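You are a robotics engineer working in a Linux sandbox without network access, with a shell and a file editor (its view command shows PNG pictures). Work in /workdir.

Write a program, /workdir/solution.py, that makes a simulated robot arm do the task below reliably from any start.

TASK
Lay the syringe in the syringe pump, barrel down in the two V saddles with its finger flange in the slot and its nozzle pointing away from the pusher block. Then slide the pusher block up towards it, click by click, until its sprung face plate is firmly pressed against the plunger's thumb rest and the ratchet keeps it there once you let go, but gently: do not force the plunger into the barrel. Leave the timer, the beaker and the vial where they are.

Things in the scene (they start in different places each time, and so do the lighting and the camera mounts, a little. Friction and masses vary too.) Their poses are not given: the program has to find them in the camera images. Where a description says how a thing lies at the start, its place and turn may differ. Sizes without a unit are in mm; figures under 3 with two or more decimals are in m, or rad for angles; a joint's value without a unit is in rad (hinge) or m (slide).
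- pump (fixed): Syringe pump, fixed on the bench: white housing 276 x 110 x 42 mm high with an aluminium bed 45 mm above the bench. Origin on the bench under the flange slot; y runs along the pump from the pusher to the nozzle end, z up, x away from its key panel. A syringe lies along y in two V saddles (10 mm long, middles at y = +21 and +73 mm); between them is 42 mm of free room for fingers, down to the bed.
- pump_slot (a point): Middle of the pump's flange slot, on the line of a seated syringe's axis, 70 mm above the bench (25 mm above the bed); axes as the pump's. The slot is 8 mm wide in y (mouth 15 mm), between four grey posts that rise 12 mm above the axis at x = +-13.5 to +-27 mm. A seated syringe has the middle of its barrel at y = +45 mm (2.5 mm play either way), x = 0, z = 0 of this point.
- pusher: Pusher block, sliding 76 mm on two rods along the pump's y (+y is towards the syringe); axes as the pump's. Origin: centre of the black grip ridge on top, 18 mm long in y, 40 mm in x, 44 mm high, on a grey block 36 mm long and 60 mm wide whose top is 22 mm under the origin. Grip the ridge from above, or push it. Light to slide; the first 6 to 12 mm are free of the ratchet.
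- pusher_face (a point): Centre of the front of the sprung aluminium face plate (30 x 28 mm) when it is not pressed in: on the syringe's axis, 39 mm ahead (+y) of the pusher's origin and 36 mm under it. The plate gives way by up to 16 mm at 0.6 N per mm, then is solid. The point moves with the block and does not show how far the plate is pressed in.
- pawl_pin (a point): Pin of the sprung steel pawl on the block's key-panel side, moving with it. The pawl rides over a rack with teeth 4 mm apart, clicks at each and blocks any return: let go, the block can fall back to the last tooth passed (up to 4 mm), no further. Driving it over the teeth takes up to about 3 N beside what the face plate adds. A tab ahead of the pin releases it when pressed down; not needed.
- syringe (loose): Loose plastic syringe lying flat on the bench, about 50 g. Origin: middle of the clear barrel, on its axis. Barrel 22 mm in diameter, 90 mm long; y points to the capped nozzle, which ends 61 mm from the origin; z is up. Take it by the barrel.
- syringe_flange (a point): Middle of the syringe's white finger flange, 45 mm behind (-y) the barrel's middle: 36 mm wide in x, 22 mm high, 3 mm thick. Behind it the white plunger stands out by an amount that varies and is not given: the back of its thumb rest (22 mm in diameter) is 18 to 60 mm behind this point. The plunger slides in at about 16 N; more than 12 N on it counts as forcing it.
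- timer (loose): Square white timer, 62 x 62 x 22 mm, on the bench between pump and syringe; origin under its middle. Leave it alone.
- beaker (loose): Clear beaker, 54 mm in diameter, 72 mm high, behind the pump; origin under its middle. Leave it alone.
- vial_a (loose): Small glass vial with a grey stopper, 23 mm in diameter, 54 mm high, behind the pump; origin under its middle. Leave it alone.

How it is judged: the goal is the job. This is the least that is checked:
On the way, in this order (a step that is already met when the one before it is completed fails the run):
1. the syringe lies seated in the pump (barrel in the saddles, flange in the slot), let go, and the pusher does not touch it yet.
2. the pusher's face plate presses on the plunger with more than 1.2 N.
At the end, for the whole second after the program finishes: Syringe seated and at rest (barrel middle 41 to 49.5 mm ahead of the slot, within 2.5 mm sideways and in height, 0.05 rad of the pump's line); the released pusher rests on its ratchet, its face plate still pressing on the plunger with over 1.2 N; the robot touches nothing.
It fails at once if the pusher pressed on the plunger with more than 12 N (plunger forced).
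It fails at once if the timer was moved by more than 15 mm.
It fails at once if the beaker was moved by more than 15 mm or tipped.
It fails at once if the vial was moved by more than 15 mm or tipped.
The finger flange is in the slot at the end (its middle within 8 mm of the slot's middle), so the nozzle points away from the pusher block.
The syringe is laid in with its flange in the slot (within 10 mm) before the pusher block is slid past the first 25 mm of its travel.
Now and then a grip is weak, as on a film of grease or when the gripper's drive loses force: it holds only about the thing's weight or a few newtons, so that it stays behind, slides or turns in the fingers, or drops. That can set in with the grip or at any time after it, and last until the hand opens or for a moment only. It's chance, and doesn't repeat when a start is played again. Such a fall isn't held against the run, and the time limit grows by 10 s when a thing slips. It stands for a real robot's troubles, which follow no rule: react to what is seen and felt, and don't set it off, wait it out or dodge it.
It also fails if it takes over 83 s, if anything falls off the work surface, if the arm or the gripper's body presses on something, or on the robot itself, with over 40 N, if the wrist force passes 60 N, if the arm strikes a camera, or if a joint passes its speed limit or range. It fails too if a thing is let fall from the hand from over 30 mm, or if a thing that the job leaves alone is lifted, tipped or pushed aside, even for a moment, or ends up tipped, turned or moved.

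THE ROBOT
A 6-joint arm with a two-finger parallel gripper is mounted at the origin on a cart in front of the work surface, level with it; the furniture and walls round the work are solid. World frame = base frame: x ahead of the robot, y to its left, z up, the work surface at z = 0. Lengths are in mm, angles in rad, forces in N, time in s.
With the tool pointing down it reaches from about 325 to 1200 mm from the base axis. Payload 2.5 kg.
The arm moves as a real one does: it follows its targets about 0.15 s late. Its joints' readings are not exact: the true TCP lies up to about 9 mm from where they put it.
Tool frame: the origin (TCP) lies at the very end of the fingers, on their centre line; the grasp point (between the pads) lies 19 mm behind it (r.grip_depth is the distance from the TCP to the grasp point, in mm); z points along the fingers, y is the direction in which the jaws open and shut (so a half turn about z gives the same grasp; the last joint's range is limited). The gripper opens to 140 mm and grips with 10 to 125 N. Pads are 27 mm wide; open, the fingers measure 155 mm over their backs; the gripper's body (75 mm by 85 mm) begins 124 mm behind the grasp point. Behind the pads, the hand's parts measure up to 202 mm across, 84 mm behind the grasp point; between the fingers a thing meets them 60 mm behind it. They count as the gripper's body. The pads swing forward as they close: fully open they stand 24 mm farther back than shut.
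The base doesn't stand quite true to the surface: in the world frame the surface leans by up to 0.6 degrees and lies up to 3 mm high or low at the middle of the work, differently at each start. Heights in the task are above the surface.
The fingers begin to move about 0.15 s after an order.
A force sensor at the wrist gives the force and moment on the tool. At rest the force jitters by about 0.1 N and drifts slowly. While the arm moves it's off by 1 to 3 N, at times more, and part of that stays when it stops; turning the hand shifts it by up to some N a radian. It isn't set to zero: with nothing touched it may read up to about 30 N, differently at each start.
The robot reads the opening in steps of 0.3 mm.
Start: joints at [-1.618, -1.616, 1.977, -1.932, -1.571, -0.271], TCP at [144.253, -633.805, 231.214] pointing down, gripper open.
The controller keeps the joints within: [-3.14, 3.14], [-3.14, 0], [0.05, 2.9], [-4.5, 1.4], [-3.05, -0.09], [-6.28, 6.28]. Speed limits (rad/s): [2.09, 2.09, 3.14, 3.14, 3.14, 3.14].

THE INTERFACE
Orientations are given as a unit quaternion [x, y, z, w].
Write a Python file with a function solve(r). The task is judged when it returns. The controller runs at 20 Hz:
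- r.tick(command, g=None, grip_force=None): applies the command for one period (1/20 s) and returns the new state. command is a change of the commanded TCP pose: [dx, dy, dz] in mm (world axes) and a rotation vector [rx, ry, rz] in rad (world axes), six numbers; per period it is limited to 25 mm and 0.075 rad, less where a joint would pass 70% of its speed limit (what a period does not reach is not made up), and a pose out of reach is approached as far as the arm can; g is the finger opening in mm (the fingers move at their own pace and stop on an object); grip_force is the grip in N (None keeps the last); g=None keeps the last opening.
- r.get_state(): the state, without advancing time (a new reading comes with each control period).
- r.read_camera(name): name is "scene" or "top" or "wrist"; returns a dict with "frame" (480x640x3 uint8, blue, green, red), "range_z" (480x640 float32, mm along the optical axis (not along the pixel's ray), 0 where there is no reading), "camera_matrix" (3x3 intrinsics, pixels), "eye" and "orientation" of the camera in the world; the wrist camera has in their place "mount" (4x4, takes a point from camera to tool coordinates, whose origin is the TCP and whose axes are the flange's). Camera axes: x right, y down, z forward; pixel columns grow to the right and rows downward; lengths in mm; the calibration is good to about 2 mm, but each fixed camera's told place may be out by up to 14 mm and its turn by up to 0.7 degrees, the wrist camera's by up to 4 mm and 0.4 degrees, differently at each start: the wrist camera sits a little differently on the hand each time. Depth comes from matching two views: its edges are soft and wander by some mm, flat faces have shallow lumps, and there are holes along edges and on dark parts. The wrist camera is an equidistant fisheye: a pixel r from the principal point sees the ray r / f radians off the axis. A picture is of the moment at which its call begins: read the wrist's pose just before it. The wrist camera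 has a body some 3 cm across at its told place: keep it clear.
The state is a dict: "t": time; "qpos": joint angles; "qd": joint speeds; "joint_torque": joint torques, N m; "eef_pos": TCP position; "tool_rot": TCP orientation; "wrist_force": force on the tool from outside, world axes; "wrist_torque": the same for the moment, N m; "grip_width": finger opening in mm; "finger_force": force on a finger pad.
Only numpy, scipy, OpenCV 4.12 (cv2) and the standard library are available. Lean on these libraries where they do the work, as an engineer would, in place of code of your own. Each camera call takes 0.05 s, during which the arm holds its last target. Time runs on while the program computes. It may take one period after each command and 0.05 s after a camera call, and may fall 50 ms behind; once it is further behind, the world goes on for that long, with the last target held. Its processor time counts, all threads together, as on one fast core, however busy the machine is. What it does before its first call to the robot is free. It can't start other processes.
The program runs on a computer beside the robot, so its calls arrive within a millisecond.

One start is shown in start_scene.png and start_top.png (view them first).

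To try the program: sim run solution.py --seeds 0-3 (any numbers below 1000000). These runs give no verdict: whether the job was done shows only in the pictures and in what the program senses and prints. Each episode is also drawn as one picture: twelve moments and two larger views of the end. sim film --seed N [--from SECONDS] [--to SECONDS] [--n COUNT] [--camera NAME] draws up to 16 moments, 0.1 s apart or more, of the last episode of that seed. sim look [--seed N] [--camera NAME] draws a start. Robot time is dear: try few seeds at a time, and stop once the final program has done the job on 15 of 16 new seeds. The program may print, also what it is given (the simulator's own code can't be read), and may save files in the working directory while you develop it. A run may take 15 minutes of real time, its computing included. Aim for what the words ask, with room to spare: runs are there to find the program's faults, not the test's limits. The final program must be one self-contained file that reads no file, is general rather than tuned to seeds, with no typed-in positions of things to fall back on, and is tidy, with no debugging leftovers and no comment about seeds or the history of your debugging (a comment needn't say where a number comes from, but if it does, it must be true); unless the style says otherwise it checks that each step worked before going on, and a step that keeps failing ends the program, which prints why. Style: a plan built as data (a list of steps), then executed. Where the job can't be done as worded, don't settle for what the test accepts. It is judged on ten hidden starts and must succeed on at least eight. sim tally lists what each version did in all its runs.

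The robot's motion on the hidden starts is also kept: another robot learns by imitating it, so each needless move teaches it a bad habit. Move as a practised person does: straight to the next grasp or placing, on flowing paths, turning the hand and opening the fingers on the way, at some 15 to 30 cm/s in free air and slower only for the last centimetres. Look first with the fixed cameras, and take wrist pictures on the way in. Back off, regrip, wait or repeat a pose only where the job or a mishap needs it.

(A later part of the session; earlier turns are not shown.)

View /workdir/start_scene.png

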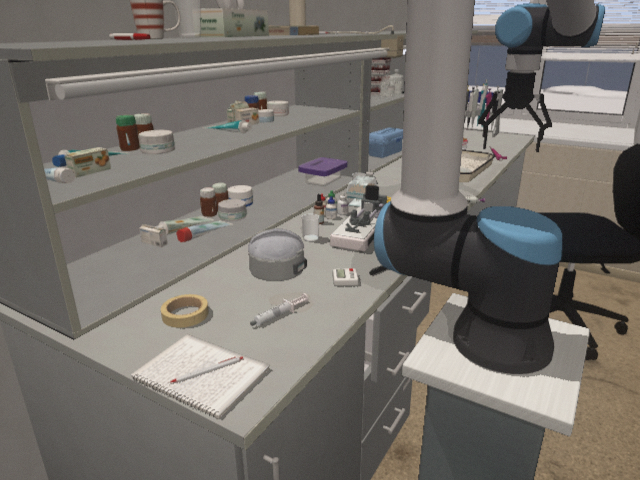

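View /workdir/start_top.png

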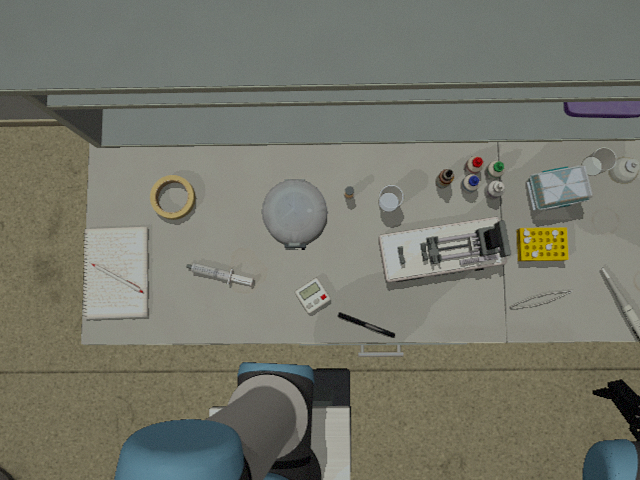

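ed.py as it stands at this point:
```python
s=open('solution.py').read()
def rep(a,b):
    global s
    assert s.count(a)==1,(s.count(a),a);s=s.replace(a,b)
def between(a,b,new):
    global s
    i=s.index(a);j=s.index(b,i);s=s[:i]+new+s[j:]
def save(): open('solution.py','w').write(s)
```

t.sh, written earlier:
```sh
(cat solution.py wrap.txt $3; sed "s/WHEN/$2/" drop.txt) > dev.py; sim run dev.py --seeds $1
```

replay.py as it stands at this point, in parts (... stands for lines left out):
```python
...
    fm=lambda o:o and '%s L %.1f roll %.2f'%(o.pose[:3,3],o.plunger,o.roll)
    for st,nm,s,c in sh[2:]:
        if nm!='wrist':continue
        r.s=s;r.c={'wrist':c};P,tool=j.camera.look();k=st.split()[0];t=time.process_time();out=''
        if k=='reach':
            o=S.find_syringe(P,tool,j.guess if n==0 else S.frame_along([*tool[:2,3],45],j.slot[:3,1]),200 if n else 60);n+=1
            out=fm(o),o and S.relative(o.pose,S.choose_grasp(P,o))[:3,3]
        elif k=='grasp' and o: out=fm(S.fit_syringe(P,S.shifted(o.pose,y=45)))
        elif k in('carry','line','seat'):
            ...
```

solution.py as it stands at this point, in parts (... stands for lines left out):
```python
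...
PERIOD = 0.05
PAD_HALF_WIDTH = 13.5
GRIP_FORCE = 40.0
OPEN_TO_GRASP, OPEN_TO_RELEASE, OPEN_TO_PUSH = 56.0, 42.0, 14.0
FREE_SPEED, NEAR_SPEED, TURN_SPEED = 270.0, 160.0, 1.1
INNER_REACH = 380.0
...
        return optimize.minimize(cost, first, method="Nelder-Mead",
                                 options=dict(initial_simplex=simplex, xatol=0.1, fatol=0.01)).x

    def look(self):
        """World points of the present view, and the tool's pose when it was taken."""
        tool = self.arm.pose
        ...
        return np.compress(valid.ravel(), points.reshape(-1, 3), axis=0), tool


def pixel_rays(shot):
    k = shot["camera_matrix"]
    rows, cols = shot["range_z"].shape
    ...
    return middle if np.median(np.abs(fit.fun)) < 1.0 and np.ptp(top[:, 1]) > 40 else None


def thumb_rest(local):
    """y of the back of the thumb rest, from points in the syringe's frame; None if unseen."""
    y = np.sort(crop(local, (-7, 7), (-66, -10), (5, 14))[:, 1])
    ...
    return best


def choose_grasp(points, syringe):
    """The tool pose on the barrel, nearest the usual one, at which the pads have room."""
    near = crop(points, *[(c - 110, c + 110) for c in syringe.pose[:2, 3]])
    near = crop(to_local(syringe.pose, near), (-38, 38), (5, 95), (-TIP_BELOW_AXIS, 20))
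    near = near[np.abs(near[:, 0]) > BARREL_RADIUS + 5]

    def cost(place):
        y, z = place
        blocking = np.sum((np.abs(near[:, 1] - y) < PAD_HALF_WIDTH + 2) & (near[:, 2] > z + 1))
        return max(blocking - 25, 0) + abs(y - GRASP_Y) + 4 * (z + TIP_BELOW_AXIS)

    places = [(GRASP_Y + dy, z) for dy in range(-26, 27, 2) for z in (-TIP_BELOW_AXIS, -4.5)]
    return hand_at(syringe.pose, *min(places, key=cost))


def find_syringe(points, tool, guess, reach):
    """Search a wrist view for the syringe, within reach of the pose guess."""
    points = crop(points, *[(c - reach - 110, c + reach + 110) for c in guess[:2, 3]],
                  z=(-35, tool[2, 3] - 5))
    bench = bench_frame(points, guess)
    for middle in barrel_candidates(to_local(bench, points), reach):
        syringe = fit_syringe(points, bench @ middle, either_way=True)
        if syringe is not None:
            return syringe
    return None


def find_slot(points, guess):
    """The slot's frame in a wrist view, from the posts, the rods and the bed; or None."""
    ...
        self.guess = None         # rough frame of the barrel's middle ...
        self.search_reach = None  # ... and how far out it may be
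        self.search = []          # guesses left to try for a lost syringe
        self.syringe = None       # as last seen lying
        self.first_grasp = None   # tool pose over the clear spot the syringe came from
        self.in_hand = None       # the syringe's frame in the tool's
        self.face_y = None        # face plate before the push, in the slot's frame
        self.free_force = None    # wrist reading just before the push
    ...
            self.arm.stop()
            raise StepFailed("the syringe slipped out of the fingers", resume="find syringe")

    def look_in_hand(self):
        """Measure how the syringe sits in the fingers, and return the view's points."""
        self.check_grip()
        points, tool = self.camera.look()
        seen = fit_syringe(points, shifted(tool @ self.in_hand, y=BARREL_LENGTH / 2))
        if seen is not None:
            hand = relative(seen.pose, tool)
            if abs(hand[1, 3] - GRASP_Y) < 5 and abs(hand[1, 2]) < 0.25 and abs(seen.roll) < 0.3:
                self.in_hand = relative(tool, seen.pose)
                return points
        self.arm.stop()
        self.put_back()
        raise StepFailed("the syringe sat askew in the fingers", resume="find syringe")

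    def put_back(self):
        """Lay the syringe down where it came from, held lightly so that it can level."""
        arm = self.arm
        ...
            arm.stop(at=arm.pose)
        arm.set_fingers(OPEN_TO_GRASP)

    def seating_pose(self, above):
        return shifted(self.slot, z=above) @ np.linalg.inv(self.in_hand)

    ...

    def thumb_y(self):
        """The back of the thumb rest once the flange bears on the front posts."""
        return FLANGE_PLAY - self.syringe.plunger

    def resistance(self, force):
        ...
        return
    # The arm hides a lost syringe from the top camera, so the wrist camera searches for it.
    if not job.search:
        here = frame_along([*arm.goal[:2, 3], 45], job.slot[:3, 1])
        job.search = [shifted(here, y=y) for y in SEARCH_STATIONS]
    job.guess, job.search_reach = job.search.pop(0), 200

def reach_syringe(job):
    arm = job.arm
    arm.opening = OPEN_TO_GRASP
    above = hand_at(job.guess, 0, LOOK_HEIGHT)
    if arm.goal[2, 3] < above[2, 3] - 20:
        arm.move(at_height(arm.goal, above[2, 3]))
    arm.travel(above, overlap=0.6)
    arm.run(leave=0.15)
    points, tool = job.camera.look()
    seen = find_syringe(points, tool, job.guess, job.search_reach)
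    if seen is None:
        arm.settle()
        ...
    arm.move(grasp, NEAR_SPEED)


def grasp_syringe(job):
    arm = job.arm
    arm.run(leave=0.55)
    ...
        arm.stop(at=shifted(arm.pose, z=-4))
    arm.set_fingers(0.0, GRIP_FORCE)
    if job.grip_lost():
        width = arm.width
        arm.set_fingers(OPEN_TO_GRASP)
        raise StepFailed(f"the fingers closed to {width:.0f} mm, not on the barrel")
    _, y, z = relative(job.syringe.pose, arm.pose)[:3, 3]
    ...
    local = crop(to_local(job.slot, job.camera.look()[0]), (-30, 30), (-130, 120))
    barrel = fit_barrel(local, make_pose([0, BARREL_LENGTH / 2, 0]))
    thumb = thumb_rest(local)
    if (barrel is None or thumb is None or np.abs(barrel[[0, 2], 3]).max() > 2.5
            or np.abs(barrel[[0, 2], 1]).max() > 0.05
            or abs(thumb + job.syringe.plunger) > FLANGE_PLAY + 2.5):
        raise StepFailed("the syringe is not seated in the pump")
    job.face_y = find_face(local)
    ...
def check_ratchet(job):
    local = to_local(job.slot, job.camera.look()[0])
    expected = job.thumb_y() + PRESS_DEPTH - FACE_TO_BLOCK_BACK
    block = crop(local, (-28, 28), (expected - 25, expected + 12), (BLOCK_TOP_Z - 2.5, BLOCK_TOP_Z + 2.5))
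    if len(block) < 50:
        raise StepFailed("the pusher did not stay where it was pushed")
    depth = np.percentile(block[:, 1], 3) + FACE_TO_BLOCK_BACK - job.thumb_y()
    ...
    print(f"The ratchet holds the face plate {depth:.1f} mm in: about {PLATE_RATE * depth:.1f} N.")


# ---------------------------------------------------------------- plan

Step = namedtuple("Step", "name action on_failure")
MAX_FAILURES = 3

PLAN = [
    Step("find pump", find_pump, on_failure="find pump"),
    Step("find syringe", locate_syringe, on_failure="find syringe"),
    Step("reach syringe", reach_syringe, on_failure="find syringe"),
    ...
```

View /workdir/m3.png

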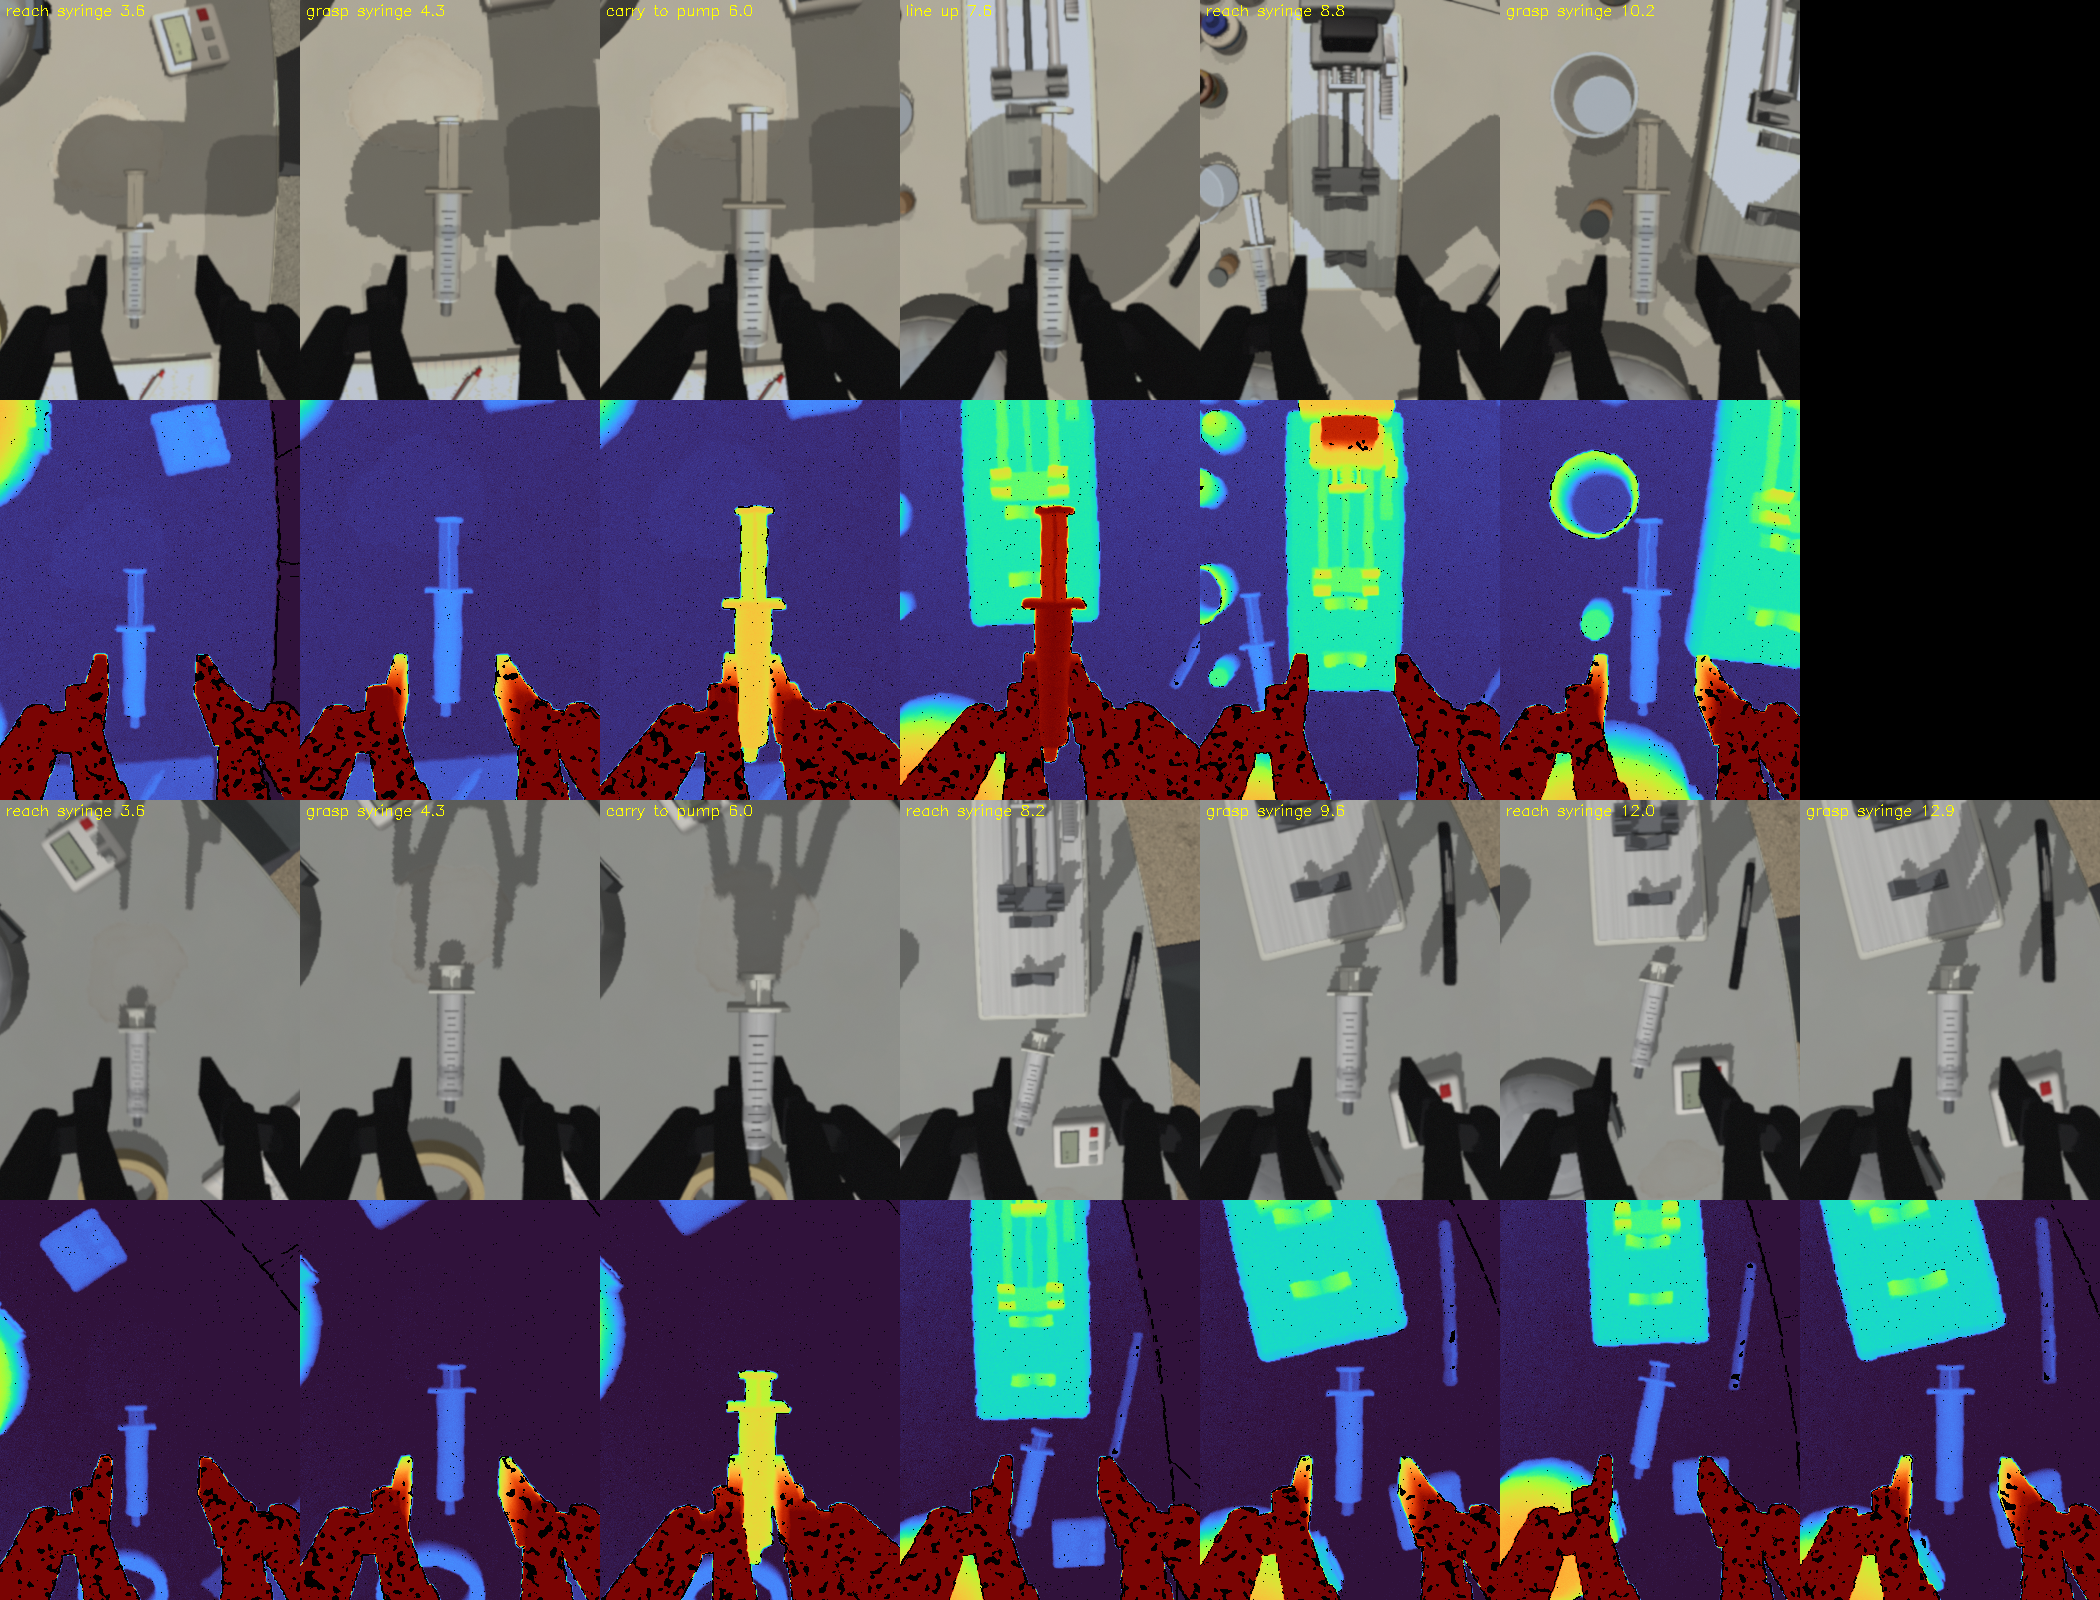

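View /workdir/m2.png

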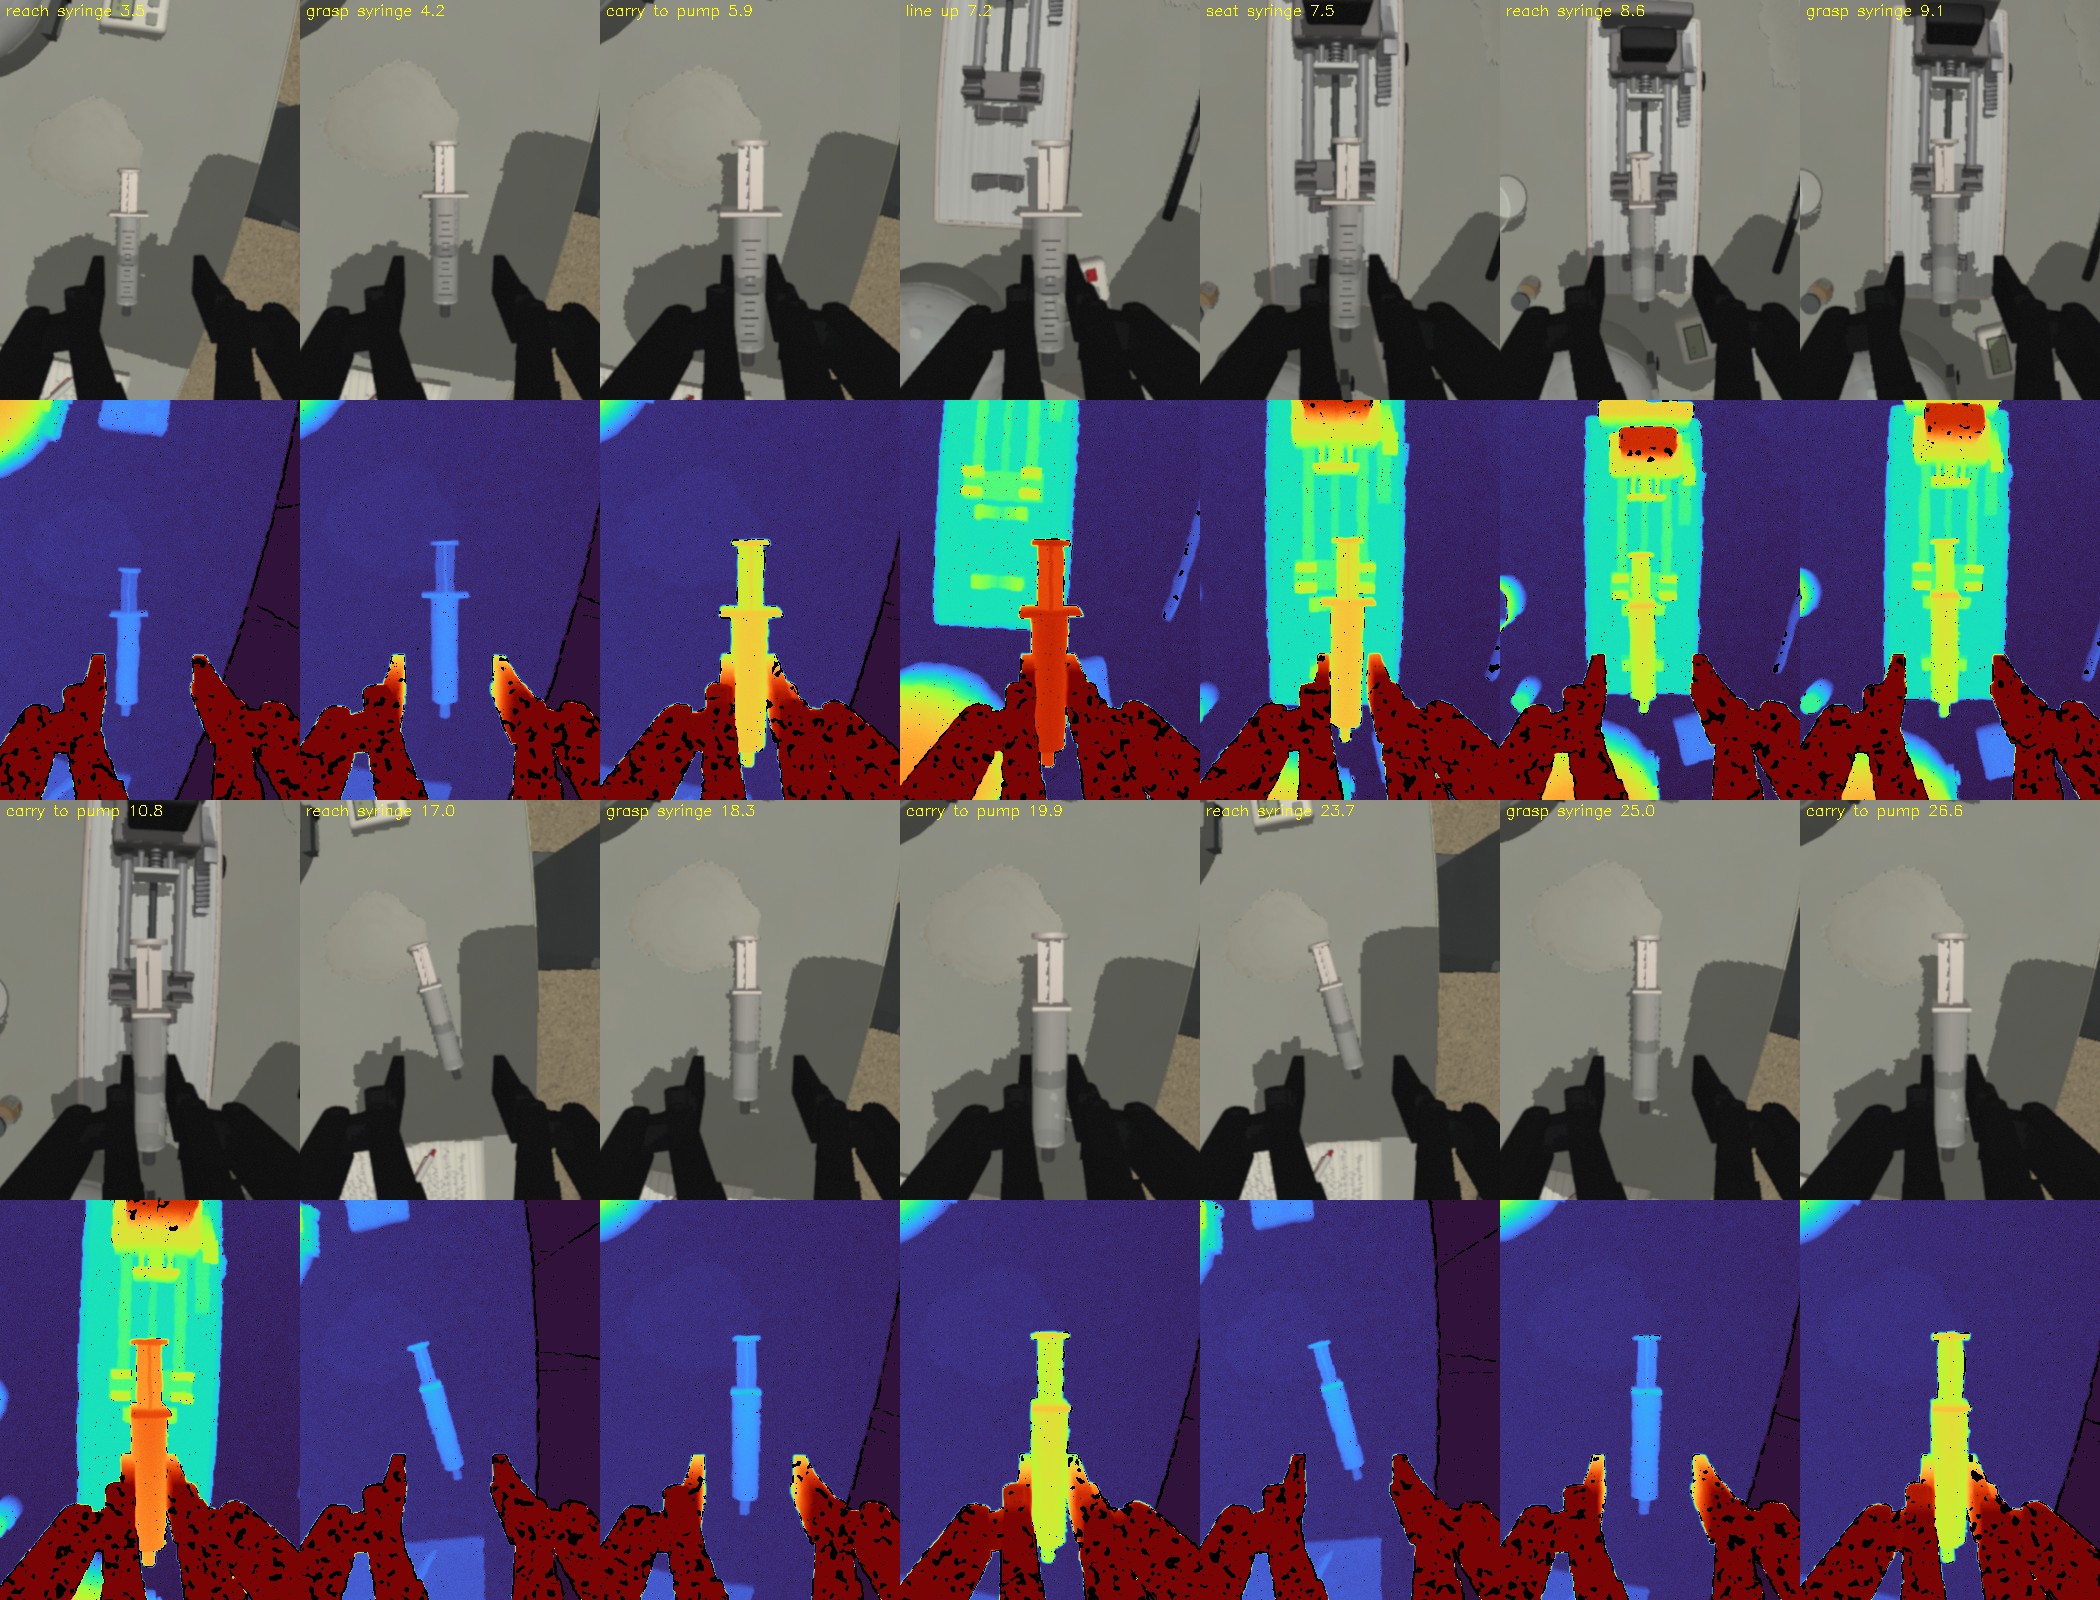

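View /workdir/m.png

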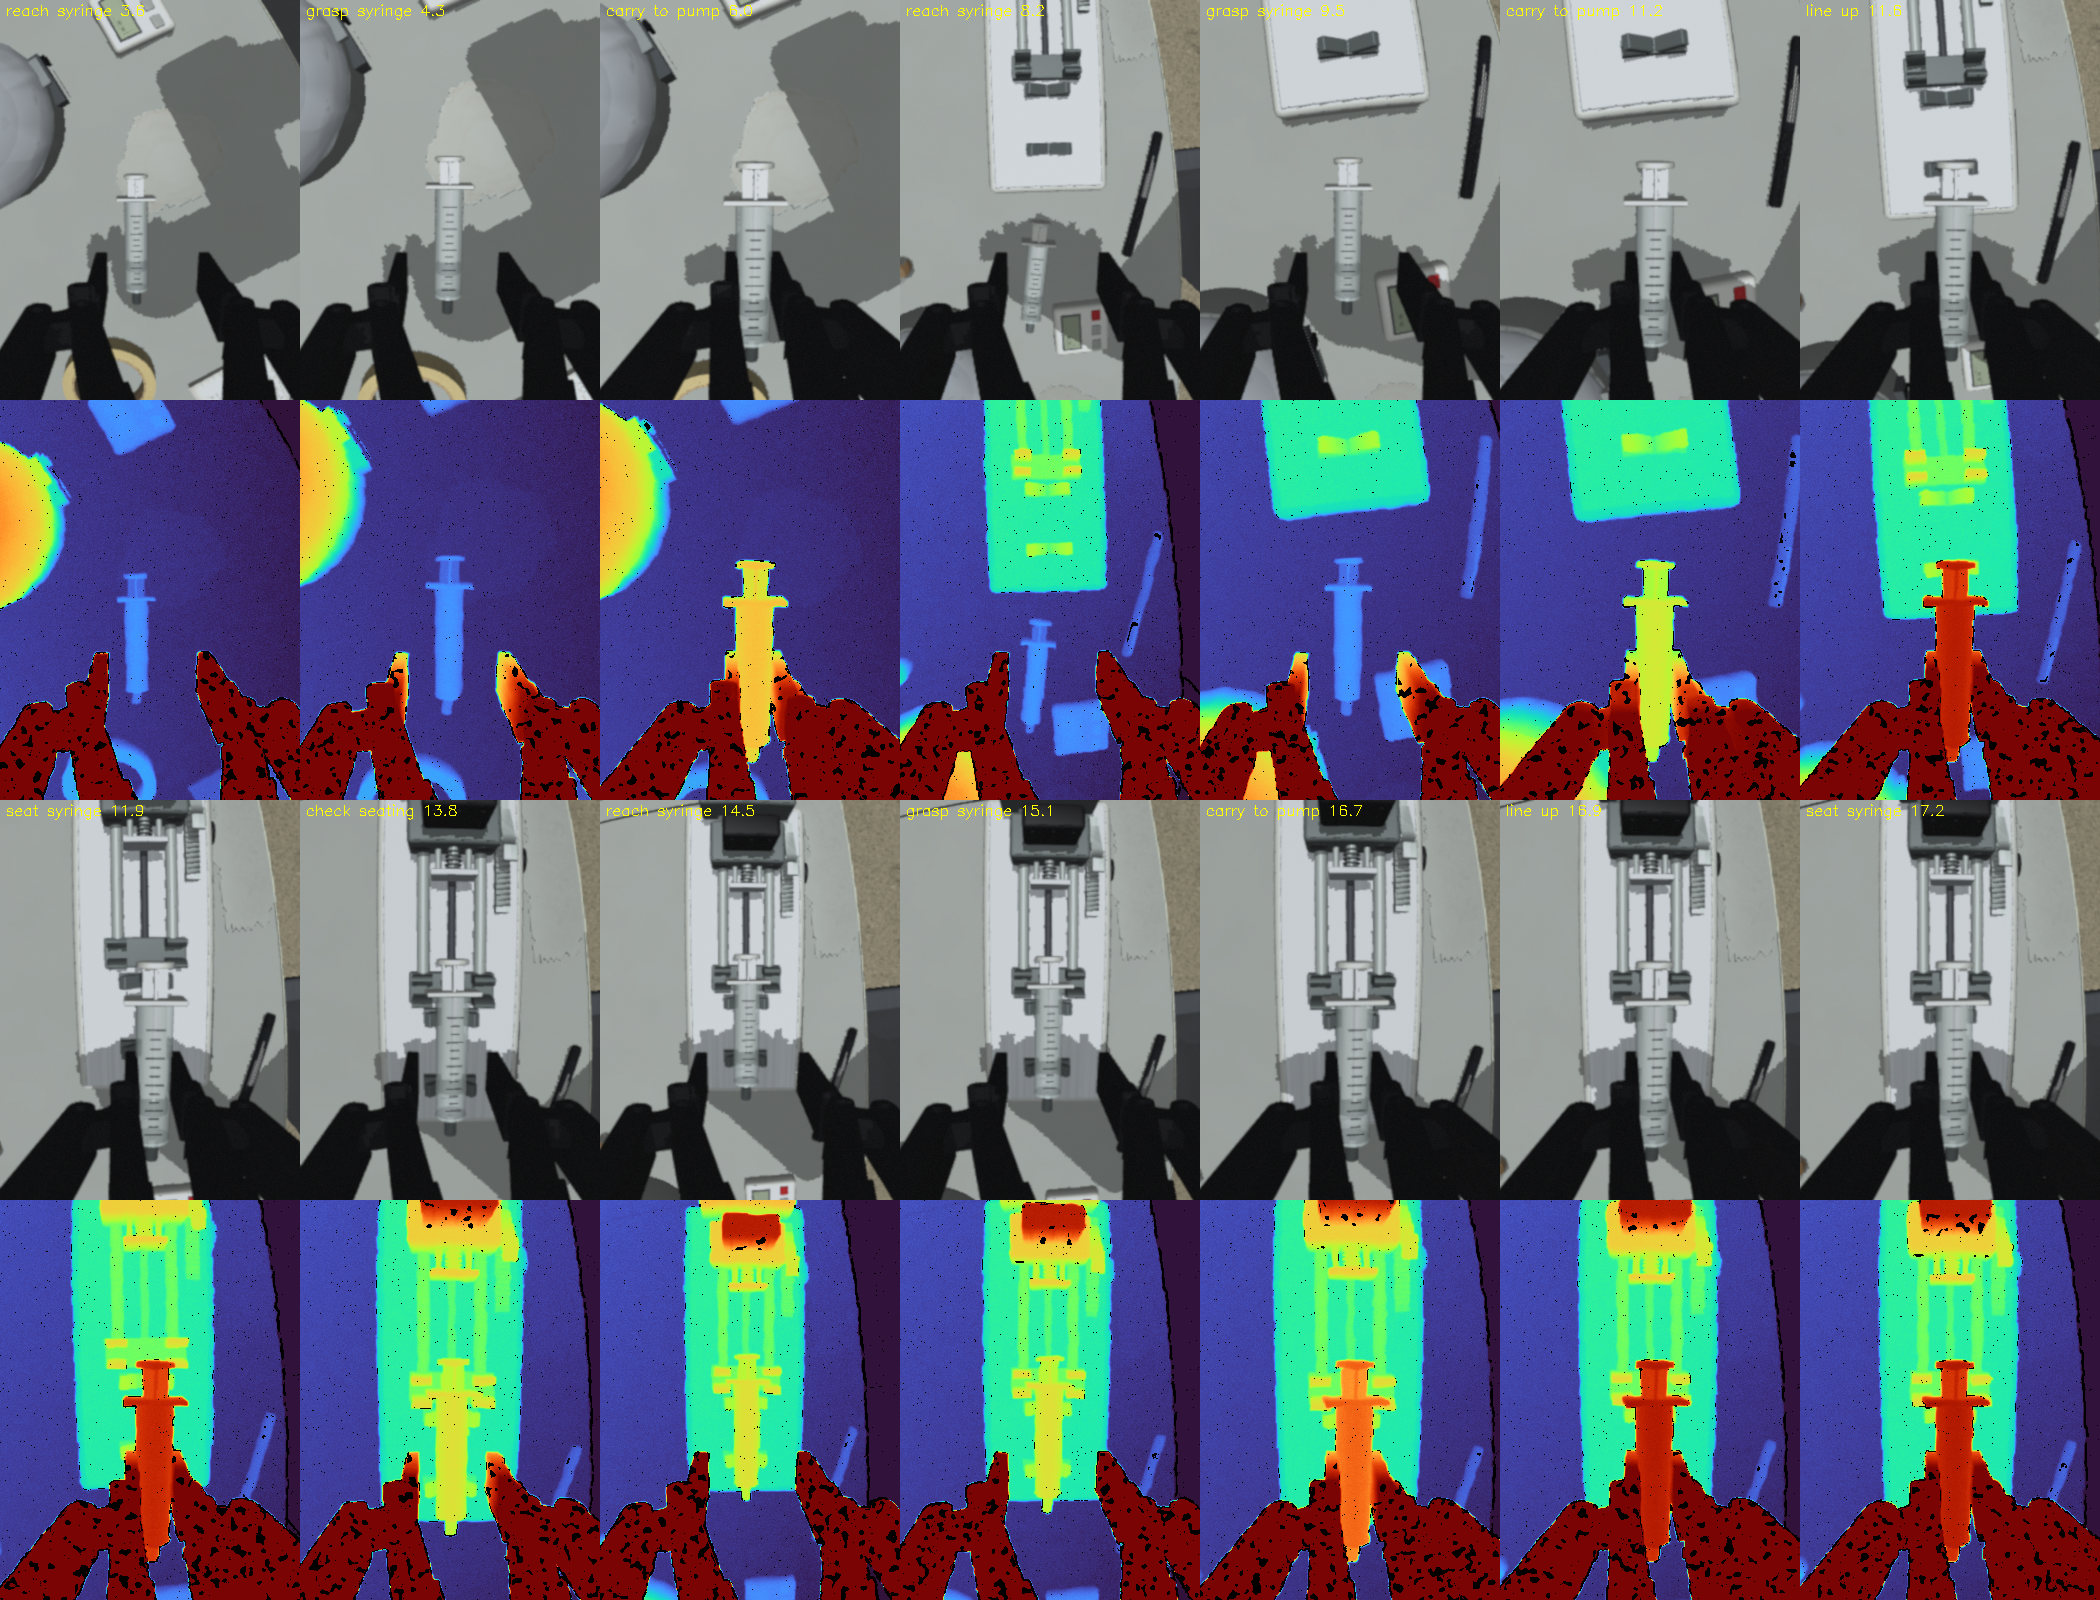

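```bash
cd /workdir; python3 - <<'E'
from ed import *
between("    def look(self)","def pixel_rays",'''    def look(self, without_hand=False):
        """World points of the present view, and the tool's pose when it was taken."""
        tool = self.arm.pose
        depth = self.arm.robot.read_camera("wrist")["range_z"]
        seen = self.rays * depth[..., None]
        valid = (depth > 150) & (depth < 650)
        if without_hand:  # including the blur along its edges
            hand = (depth > 0) & (cv2.transform(seen, self.mount[2:3]) < 5)
            valid &= cv2.dilate(hand.astype(np.uint8), np.ones((9, 9), np.uint8)) == 0
        points = cv2.transform(seen, (tool @ self.mount)[:3])
        return np.compress(valid.ravel(), points.reshape(-1, 3), axis=0), tool


''')
between("def choose_grasp","    bench = bench_frame(points, guess)",'''def choose_grasp(points, syringe):
    """Tool pose and opening, nearest the usual ones, at which the fingers have room."""
    near = crop(points, *[(c - 140, c + 140) for c in syringe.pose[:2, 3]])
    near = crop(to_local(syringe.pose, near), (-75, 75), (5, 95), (-TIP_BELOW_AXIS, 120))
    x, y, z = near[np.abs(near[:, 0]) > BARREL_RADIUS + 5].T

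    def blocking(grasp):
        along, tip, opening = grasp
        thickness = np.interp(z - tip, [0, 30, 55, 100], [10, 15, 22, 45])
        return np.sum((np.abs(y - along) < PAD_HALF_WIDTH + 3) & (z > tip + 1)
                      & (np.abs(x) < opening / 2 + thickness))

    def cost(grasp):
        away = np.abs(np.subtract(grasp, (GRASP_Y, -TIP_BELOW_AXIS, OPEN_TO_GRASP)))
        return max(blocking(grasp) - 6, 0) + away @ (1, 3, 0.1)

    best = min(product(GRASP_Y + np.arange(-27, 28, 3), (-TIP_BELOW_AXIS, -4.5),
                       (OPEN_TO_GRASP, OPEN_IN_CLUTTER)), key=cost)
    if blocking(best) > 60:
        raise StepFailed("there is no room for the fingers beside the barrel")
    return hand_at(syringe.pose, *best[:2]), best[2]


def find_syringe(points, guess, reach):
    """Search a wrist view for the syringe, within reach of the pose guess."""
    points = crop(points, *[(c - reach - 110, c + reach + 110) for c in guess[:2, 3]])
''')
rep("OPEN_TO_GRASP, OPEN_TO_RELEASE, OPEN_TO_PUSH = 56.0, 42.0, 14.0","OPEN_TO_GRASP, OPEN_IN_CLUTTER, OPEN_TO_RELEASE, OPEN_TO_PUSH = 56.0, 30.0, 42.0, 14.0")
between("    def look_in_hand","    def seating_pose",'''    def look_in_hand(self):
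        """Measure how the syringe sits in the fingers, and return the view's points."""
        self.check_grip()
        points, tool = self.camera.look()
        seen = fit_syringe(points, shifted(tool @ self.in_hand, y=BARREL_LENGTH / 2))
        if seen is not None:
            hand = relative(seen.pose, tool)
            self.syringe, self.in_hand = seen, np.linalg.inv(hand)
            if abs(hand[1, 3] - GRASP_Y) < 5 and abs(hand[1, 2]) < 0.25 and abs(seen.roll) < 0.3:
                self.plungers.append(seen.plunger)
                return points
        self.arm.stop()
        raise StepFailed("the syringe sits askew in the fingers", resume="put back")

''')
rep("        self.syringe = None       # as last seen lying\n","        self.syringe = None       # as last seen\n        self.plungers = []        # plunger lengths measured in the hand\n")
rep("FLANGE_PLAY - self.syringe.plunger","FLANGE_PLAY - np.median(self.plungers or [self.syringe.plunger])")
rep("abs(thumb + job.syringe.plunger) > FLANGE_PLAY + 2.5","abs(thumb + FLANGE_PLAY - job.thumb_y()) > FLANGE_PLAY + 2.5")
between("    arm.run(leave=0.15)\n    points, tool","def grasp_syringe",'''    for _ in range(3):
        arm.run(leave=0.15)
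        points, _ = job.camera.look(without_hand=True)
        seen = find_syringe(points, job.guess, job.search_reach)
        if seen is None:
            arm.settle()
            raise StepFailed("the wrist camera shows no syringe")
        job.syringe, job.search = seen, []
        if lies_in_saddles(relative(job.slot, seen.pose), 1.5) and abs(seen.roll) < 0.2 \\
                and abs(relative(job.slot, seen.pose)[1, 3]) < FLANGE_PLAY + 0.5:
            return "check seating"
        job.guess, job.search_reach = shifted(seen.pose, y=GRASP_Y), 60
        above = hand_at(job.guess, 0, max(arm.goal[2, 3] - job.guess[2, 3], 100))
        if not job.clear_of_shelves(above):
            raise StepFailed("the syringe lies too close to the shelves to be reached")
        shift, turn = difference(arm.goal, above)
        if np.linalg.norm(shift) < 60 and np.linalg.norm(turn) < 0.3:
            grasp, arm.opening = choose_grasp(points, seen)
            arm.correct(shifted(grasp, z=grasp[2, 3] - above[2, 3]))
            arm.move(grasp, NEAR_SPEED)
            return None
        arm.travel(above)
    raise StepFailed("the syringe does not lie still")


''')
rep("def thumb_rest",'''def lies_in_saddles(frame, tolerance):
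    """Whether a frame on the barrel's axis, given in the slot's frame, is on the pump's line."""
    return np.abs(frame[[0, 2], 3]).max() < tolerance and np.abs(frame[[0, 2], 1]).max() < 0.05


def thumb_rest''')
rep('''np.abs(barrel[[0, 2], 3]).max() > 2.5
            or np.abs(barrel[[0, 2], 1]).max() > 0.05
''','''not lies_in_saddles(barrel, 2.5)
''')
rep('''        width = arm.width
        arm.set_fingers(OPEN_TO_GRASP)''','''        width = arm.width
        arm.set_fingers(max(width + 6, OPEN_IN_CLUTTER))''')
rep('''    arm.opening = OPEN_TO_GRASP
    above = hand_at(job.guess, 0, LOOK_HEIGHT)
    if arm.goal[2, 3] < above[2, 3] - 20:
        arm.move(at_height(arm.goal, above[2, 3]))
    arm.travel(above, overlap=0.6)
''','''    above = hand_at(job.guess, 0, LOOK_HEIGHT)
    if arm.goal[2, 3] < above[2, 3] - 20:
        arm.move(at_height(arm.goal, above[2, 3]))
        arm.run(leave=0.5)
    arm.opening = OPEN_TO_GRASP
    arm.travel(above, overlap=0.5)
''')
rep('''        here = frame_along([*arm.goal[:2, 3], 45], job.slot[:3, 1])''','''        here = frame_along([*arm.goal[:2, 3], 45], [*-arm.goal[:2, 0], 0])''')
rep('''    block = crop(local, (-28, 28), (expected - 25, expected + 12), (BLOCK''','''    block = crop(local, (-28, 28), (expected - 25, expected + 12),
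                 (BLOCK''')
between("# ---------------------------------------------------------------- plan","    Step(\"find pump\"",'''def put_back(job):
    """Lay a badly held syringe on the clear spot it came from; the bench levels it."""
    arm = job.arm
    if np.linalg.norm(arm.goal[:2, 3] - job.first_grasp[:2, 3]) > 60:
        arm.move(at_height(arm.goal, max(arm.goal[2, 3], LOOK_HEIGHT + 40)))
    arm.travel(at_height(job.first_grasp, arm.goal[2, 3]))
    arm.run(leave=0.2, until=job.grip_lost)
    job.check_grip()
    free = arm.force
    arm.move(shifted(job.first_grasp, z=-9), 100.0, ramp=0.6)
    if arm.settle(until=lambda: (arm.force - free)[2] > 25):
        arm.stop(at=arm.pose)
    arm.set_fingers(OPEN_TO_GRASP)


def tip_flat(job):
    """If the flange stands on its edge, tip it over with a fingertip."""
    if abs(job.syringe.roll) > 0.8:
        hand_y = np.linalg.inv(job.in_hand)[1, 3]
        astride = shifted(job.first_grasp, x=hand_y, z=-27)
        job.arm.move(astride, NEAR_SPEED)
        job.arm.move(shifted(astride, y=-42), 60.0, overlap=0.2)
        job.arm.settle(tolerance=3.0)
    return "find syringe"


# ---------------------------------------------------------------- plan

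# An action raises StepFailed if it did not work. It may return the name of the
# step to go on with; otherwise the next in the list follows.
Step = namedtuple("Step", "name action on_failure")
MAX_FAILURES = 3

PLAN = [
''')
i=__import__('ed').s.index("]\n\n\ndef solve")
import ed
ed.s=ed.s[:i]+''']

RECOVERY = [
    Step("put back", put_back, on_failure="find syringe"),
    Step("tip flat", tip_flat, on_failure="find syringe"),
]


def solve(r):
    job = Job(r)
    steps = RECOVERY + PLAN
    names = [step.name for step in steps]
    failures = Counter()
    index = steps.index(PLAN[0])
    while index < len(steps):
        step = steps[index]
        try:
            following = step.action(job)
        except StepFailed as failure:
            failures[step.name] += 1
            print(f"Step '{step.name}' failed: {failure}.")
            if failures[step.name] > MAX_FAILURES:
                print(f"Giving up: step '{step.name}' keeps failing.")
                return
            following = failure.resume or step.on_failure
        index = index + 1 if following is None else names.index(following)
    print("Done: the syringe is seated and the pusher presses on its plunger.")
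'''
save()
E
sed -i 's/P,tool=j.camera.look();k=st.split()\[0\]/k=st.split()[0];P,tool=j.camera.look(k=="reach")/; s/find_syringe(P,tool,/find_syringe(P,/; s/S.relative(o.pose,S.choose_grasp(P,o))\[:3,3\]/(S.relative(o.pose,S.choose_grasp(P,o)[0])[:3,3],S.choose_grasp(P,o)[1])/' replay.py; python3 replay.py | grep -E "pkl|reach"
sh t.sh 8 "to_local(j.slot,st['eef_pos'])[1]<150";  sh t.sh 9-10 "s.step=='line up' and st['t']-s.t0>0.05"; sh t.sh 13 False touch.txt
```

```text
data/r73050.pkl [-1.43  0.29 -2.29] 693
    reach ('[442.76 175.89  19.82] L 36.4 roll 0.05', (array([ 0. , 46. , -7.5]), 56.0)) 49ms
data/r16639.pkl [-0.97 -3.39 -1.68] 682
    reach ('[440.97  74.38  16.48] L 37.0 roll 0.00', (array([ 0. , 46. , -7.5]), 56.0)) 42ms
data/r67942.pkl [3.5  0.33 0.26] 685
    reach ('[458.82   5.93  15.13] L 57.3 roll 0.05', (array([ 0. , 46. , -7.5]), 56.0)) 54ms
data/r80137.pkl [ 0.82 -0.65 -2.81] 681
    reach ('[475.44 184.15  13.01] L 28.8 roll -0.05', (array([ 0. , 46. , -7.5]), 56.0)) 43ms
data/r45428.pkl [ 1.61 -0.45  2.08] 681
    reach ('[443.19  54.45  18.62] L 22.5 roll 0.05', (array([ 0. , 46. , -7.5]), 56.0)) 36ms
data/r47169.pkl [-2.09  0.11 -0.58] 693
    reach ('[425.12 163.32  15.47] L 48.0 roll 0.00', (array([-0. , 46. , -7.5]), 56.0)) 48ms
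data/r60394.pkl [ 0.46  0.54 -4.04] 687
    reach ('[459.35 170.07  18.3 ] L 31.1 roll 0.00', (array([ 0. , 46. , -7.5]), 56.0)) 46ms
    reach ('[460.79 169.93  18.51] L 30.8 roll 0.16', (array([ 0. , 46. , -7.5]), 56.0)) 67ms
data/r35057.pkl [ 0.42 -1.43 -2.21] 681
    reach ('[450.35 173.16  17.19] L 26.0 roll 0.05', (array([ 0. , 46. , -7.5]), 56.0)) 50ms
    reach ('[442.14  91.6   16.25] L 25.6 roll 0.00', (array([ 0. , 46. , -7.5]), 56.0)) 65ms
data/r92337.pkl [-0.24 -1.76 -2.15] 688
    reach ('[445.94 151.83  14.89] L 54.2 roll -0.05', (array([-0. , 46. , -7.5]), 56.0)) 54ms
    reach ('[ 608.82 -235.13   14.65] L 54.2 roll 0.00', (array([ 0. , 46. , -7.5]), 30.0)) 121ms
data/r24748.pkl [-1.29 -3.24  0.98] 690
    reach ('[412.77 124.76  17.62] L 41.8 roll -0.05', (array([ 0. , 46. , -7.5]), 56.0)) 43ms
    reach ('[ 508.99 -253.39   79.87] L 41.3 roll 1.52', (array([-0. , 40. , -7.5]), 56.0)) 110ms
    reach ('[415.09 125.34  24.7 ] L 41.7 roll 1.41', (array([ 0. , 46. , -7.5]), 56.0)) 66ms
    reach ('[415.19 124.85  24.76] L 42.3 roll 1.47', (array([ 0. , 46. , -7.5]), 56.0)) 62ms
    reach ('[415.35 122.67  24.63] L 41.7 roll 1.47', (array([ 0. , 46. , -7.5]), 56.0)) 63ms
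data/r5227.pkl [ 0.88  1.15 -2.05] 702
    reach ('[534.53 192.5   13.72] L 57.3 roll 0.00', (array([ 0. , 46. , -7.5]), 56.0)) 55ms
    reach ('[ 484.54 -228.92   74.99] L 59.0 roll 1.47', (array([ 0. , 37. , -7.5]), 56.0)) 82ms
    reach ('[531.72 200.06  21.42] L 58.5 roll -1.41', (array([ 0. , 46. , -7.5]), 56.0)) 72ms
    reach ('[533.87 194.19  21.41] L 58.2 roll -1.41', (array([ 0. , 46. , -7.5]), 56.0)) 71ms
    reach ('[533.04 196.3   21.25] L 58.0 roll 1.52', (array([ 0. , 46. , -7.5]), 56.0)) 75ms
data/r29040.pkl [ 1.86 -1.2  -3.62] 679
    reach ('[513.97  90.64  13.83] L 22.4 roll 0.05', (array([ 0. , 46. , -7.5]), 56.0)) 58ms
    reach ('[ 457.1  -172.85   14.92] L 23.0 roll -0.21', (array([-0. , 46. , -7.5]), 56.0)) 65ms
    reach ('[ 424.41 -339.16   75.13] L 21.9 roll -0.10', (array([ 0. , 46. , -7.5]), 56.0)) 76ms
data/r31309.pkl [-2.24  0.92 -0.04] 670
    reach ('[502.19 119.82  10.72] L 19.9 roll 0.00', (array([ 0. , 46. , -7.5]), 56.0)) 53ms
    reach ('[ 443.2  -168.92   11.35] L 19.3 roll 0.00', (array([-0. , 46. , -7.5]), 56.0)) 64ms
    reach ('[ 442.92 -167.1    11.76] L 19.5 roll 0.00', (array([ 0. , 46. , -7.5]), 56.0)) 77ms
seed 8: ran (32.35 s)
  peaks (forces smoothed over 0.04 s; joint_speed as a share of its limit): {'wrist_N': 11.11, 'joint_speed': 0.39}
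  printed:
    DROP at 7.55
    Step 'seat syringe' failed: the syringe slipped out of the fingers.
    Step 'reach syringe' failed: the wrist camera shows no syringe.
    Step 'carry to pump' failed: the syringe sits askew in the fingers.
    The ratchet holds the face plate 7.2 mm in: about 4.3 N.
    Done: the syringe is seated and the pusher presses on its plunger.
    92337 find 0.1 | find 0.1 | reach 0.1 | grasp 3.6 | hand[-0.  46.1 -7.3] pitch -0.000 | carry 5.5 | hand[-0.1 46.5 -6.7] pitch 0.001 | line 7.6 | seat 8.0 | hand[-0.2 46.7 -6.7] pitch -0.000 | at[-4.7 10.7 50.4] | find 8.0 | reach 8.0 | find 9.2 | reach 9.2 | grasp 10.7 | hand[-0.  46.  -7.4] pitch -0.000 | carry 12.2 | hand[-0.1 46.6 -6.8] pitch -0.002 | find 17.6 | reach 17.6 | grasp 18.8 | hand[-0.  46.  -7.3] pitch -0.000 | carry 20.8 | hand[-0.1 46.6 -6.8] pitch 0.001 | line 22.9 | seat 23.2 | hand[ 0.  46.4 -6.7] pitch -0.005 | at[-0.   0.   0.4] | check 24.6 | get 25.2 | push 26.9 | L 55.1 face -77.6 depth 10.1 F 10.2 max 10.3 | let 29.6 | check 31.0
seed 8 drawn, picture: /workdir/pics/film_23_8.png
1 run
seed 9: ran (35.35 s)
  peaks (forces smoothed over 0.04 s; joint_speed as a share of its limit): {'wrist_N': 6.18, 'joint_speed': 0.34}
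  printed:
    DROP at 7.8
    Step 'seat syringe' failed: the syringe sits askew in the fingers.
    Step 'put back' failed: the syringe slipped out of the fingers.
    Step 'carry to pump' failed: the syringe slipped out of the fingers.
    Step 'carry to pump' failed: the syringe sits askew in the fingers.
    Step 'carry to pump' failed: the syringe sits askew in the fingers.
    Step 'carry to pump' failed: the syringe sits askew in the fingers.
    Giving up: step 'carry to pump' keeps failing.
    5227 find 0.1 | find 0.1 | reach 0.1 | grasp 4.0 | hand[-0.  45.9 -7.2] pitch -0.000 | carry 5.8 | hand[-0.1 45.6 -6.7] pitch -0.002 | line 7.7 | seat 8.1 | hand[-0.1 45.8 -6.7] pitch 0.001 | at[ 4.1  8.9 44.8] | find 8.2 | reach 8.2 | grasp 9.2 | hand[-0.  36.8 -7.3] pitch -0.000 | carry 10.8 | hand[-0.  36.8 -7.3] pitch -0.000 | find 11.3 | reach 11.3 | grasp 12.3 | hand[-0.  36.8 -7.3] pitch -0.000 | carry 13.9 | hand[-0.1 37.  -6.8] pitch -0.001 | find 21.0 | reach 21.0 | grasp 22.9 | hand[-0.  45.8 -7.3] pitch -0.000 | carry 24.8 | hand[-0.  45.9 -6.7] pitch -0.000 | find 29.6 | reach 29.6 | grasp 31.4 | hand[-0.  45.8 -7.3] pitch -0.000 | carry 33.4 | hand[-0.  45.9 -6.5] pitch 0.002
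seed 10: ran (40.5 s, 0.05 s of it while the program computed)
  peaks (forces smoothed over 0.04 s; joint_speed as a share of its limit): {'wrist_N': 19.59, 'joint_speed': 0.36}
  printed:
    DROP at 7.25
    Step 'seat syringe' failed: the syringe sits askew in the fingers.
    Step 'put back' failed: the syringe slipped out of the fingers.
    Step 'carry to pump' failed: the syringe sits askew in the fingers.
    Step 'carry to pump' failed: the syringe sits askew in the fingers.
    Step 'carry to pump' failed: the syringe sits askew in the fingers.
    Step 'carry to pump' failed: the syringe sits askew in the fingers.
    Giving up: step 'carry to pump' keeps failing.
    24748 find 0.1 | find 0.1 | reach 0.1 | grasp 3.5 | hand[-0.  46.  -7.3] pitch -0.000 | carry 5.3 | hand[ 0.  46.2 -7. ] pitch -0.001 | line 7.2 | seat 7.5 | hand[-0.1 46.4 -6.9] pitch -0.002 | at[-5.4  8.6 40.5] | find 7.7 | reach 7.7 | grasp 8.8 | hand[-0.  36.9 -7.3] pitch -0.000 | carry 10.4 | hand[-0.  36.9 -7.1] pitch -0.001 | find 17.3 | reach 17.3 | grasp 19.1 | hand[-0.  45.9 -7.3] pitch -0.000 | carry 21.1 | hand[-0.  46.5 -7. ] pitch 0.003 | find 25.8 | reach 25.8 | grasp 27.6 | hand[-0.  45.9 -7.3] pitch -0.000 | carry 29.6 | hand[-0.1 45.2 -5. ] pitch -0.077 | find 34.7 | reach 34.7 | grasp 36.6 | hand[-0.  45.9 -7.3] pitch -0.000 | carry 38.5 | hand[-0.1 45.5 -5.6] pitch -0.066
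seed 9 drawn, picture: /workdir/pics/film_25_9.png
seed 10 drawn, picture: /workdir/pics/film_25_10.png
2 run
seed 13: ran (23.7 s)
  peaks (forces smoothed over 0.04 s; joint_speed as a share of its limit): {'wrist_N': 10.01, 'joint_speed': 0.36}
  printed:
    The ratchet holds the face plate 5.2 mm in: about 3.1 N.
    Done: the syringe is seated and the pusher presses on its plunger.
    CLEAR 2.6241760591146033
    96557 find 0.1 | find 0.1 | reach 0.1 | grasp 3.9 | hand[-0.  46.2 -7.3] pitch -0.000 | carry 5.7 | hand[-0.  46.  -6.7] pitch -0.003 | line 7.8 | seat 8.2 | hand[-0.  46.  -6.7] pitch -0.003 | at[-0.  -0.   0.4] | check 9.6 | get 10.1 | push 11.8 | L 21.3 face -75.5 depth 10.0 F 9.4 max 9.9 | let 15.3 | check 16.7
seed 13 drawn, picture: /workdir/pics/film_26_13.png
1 run
```

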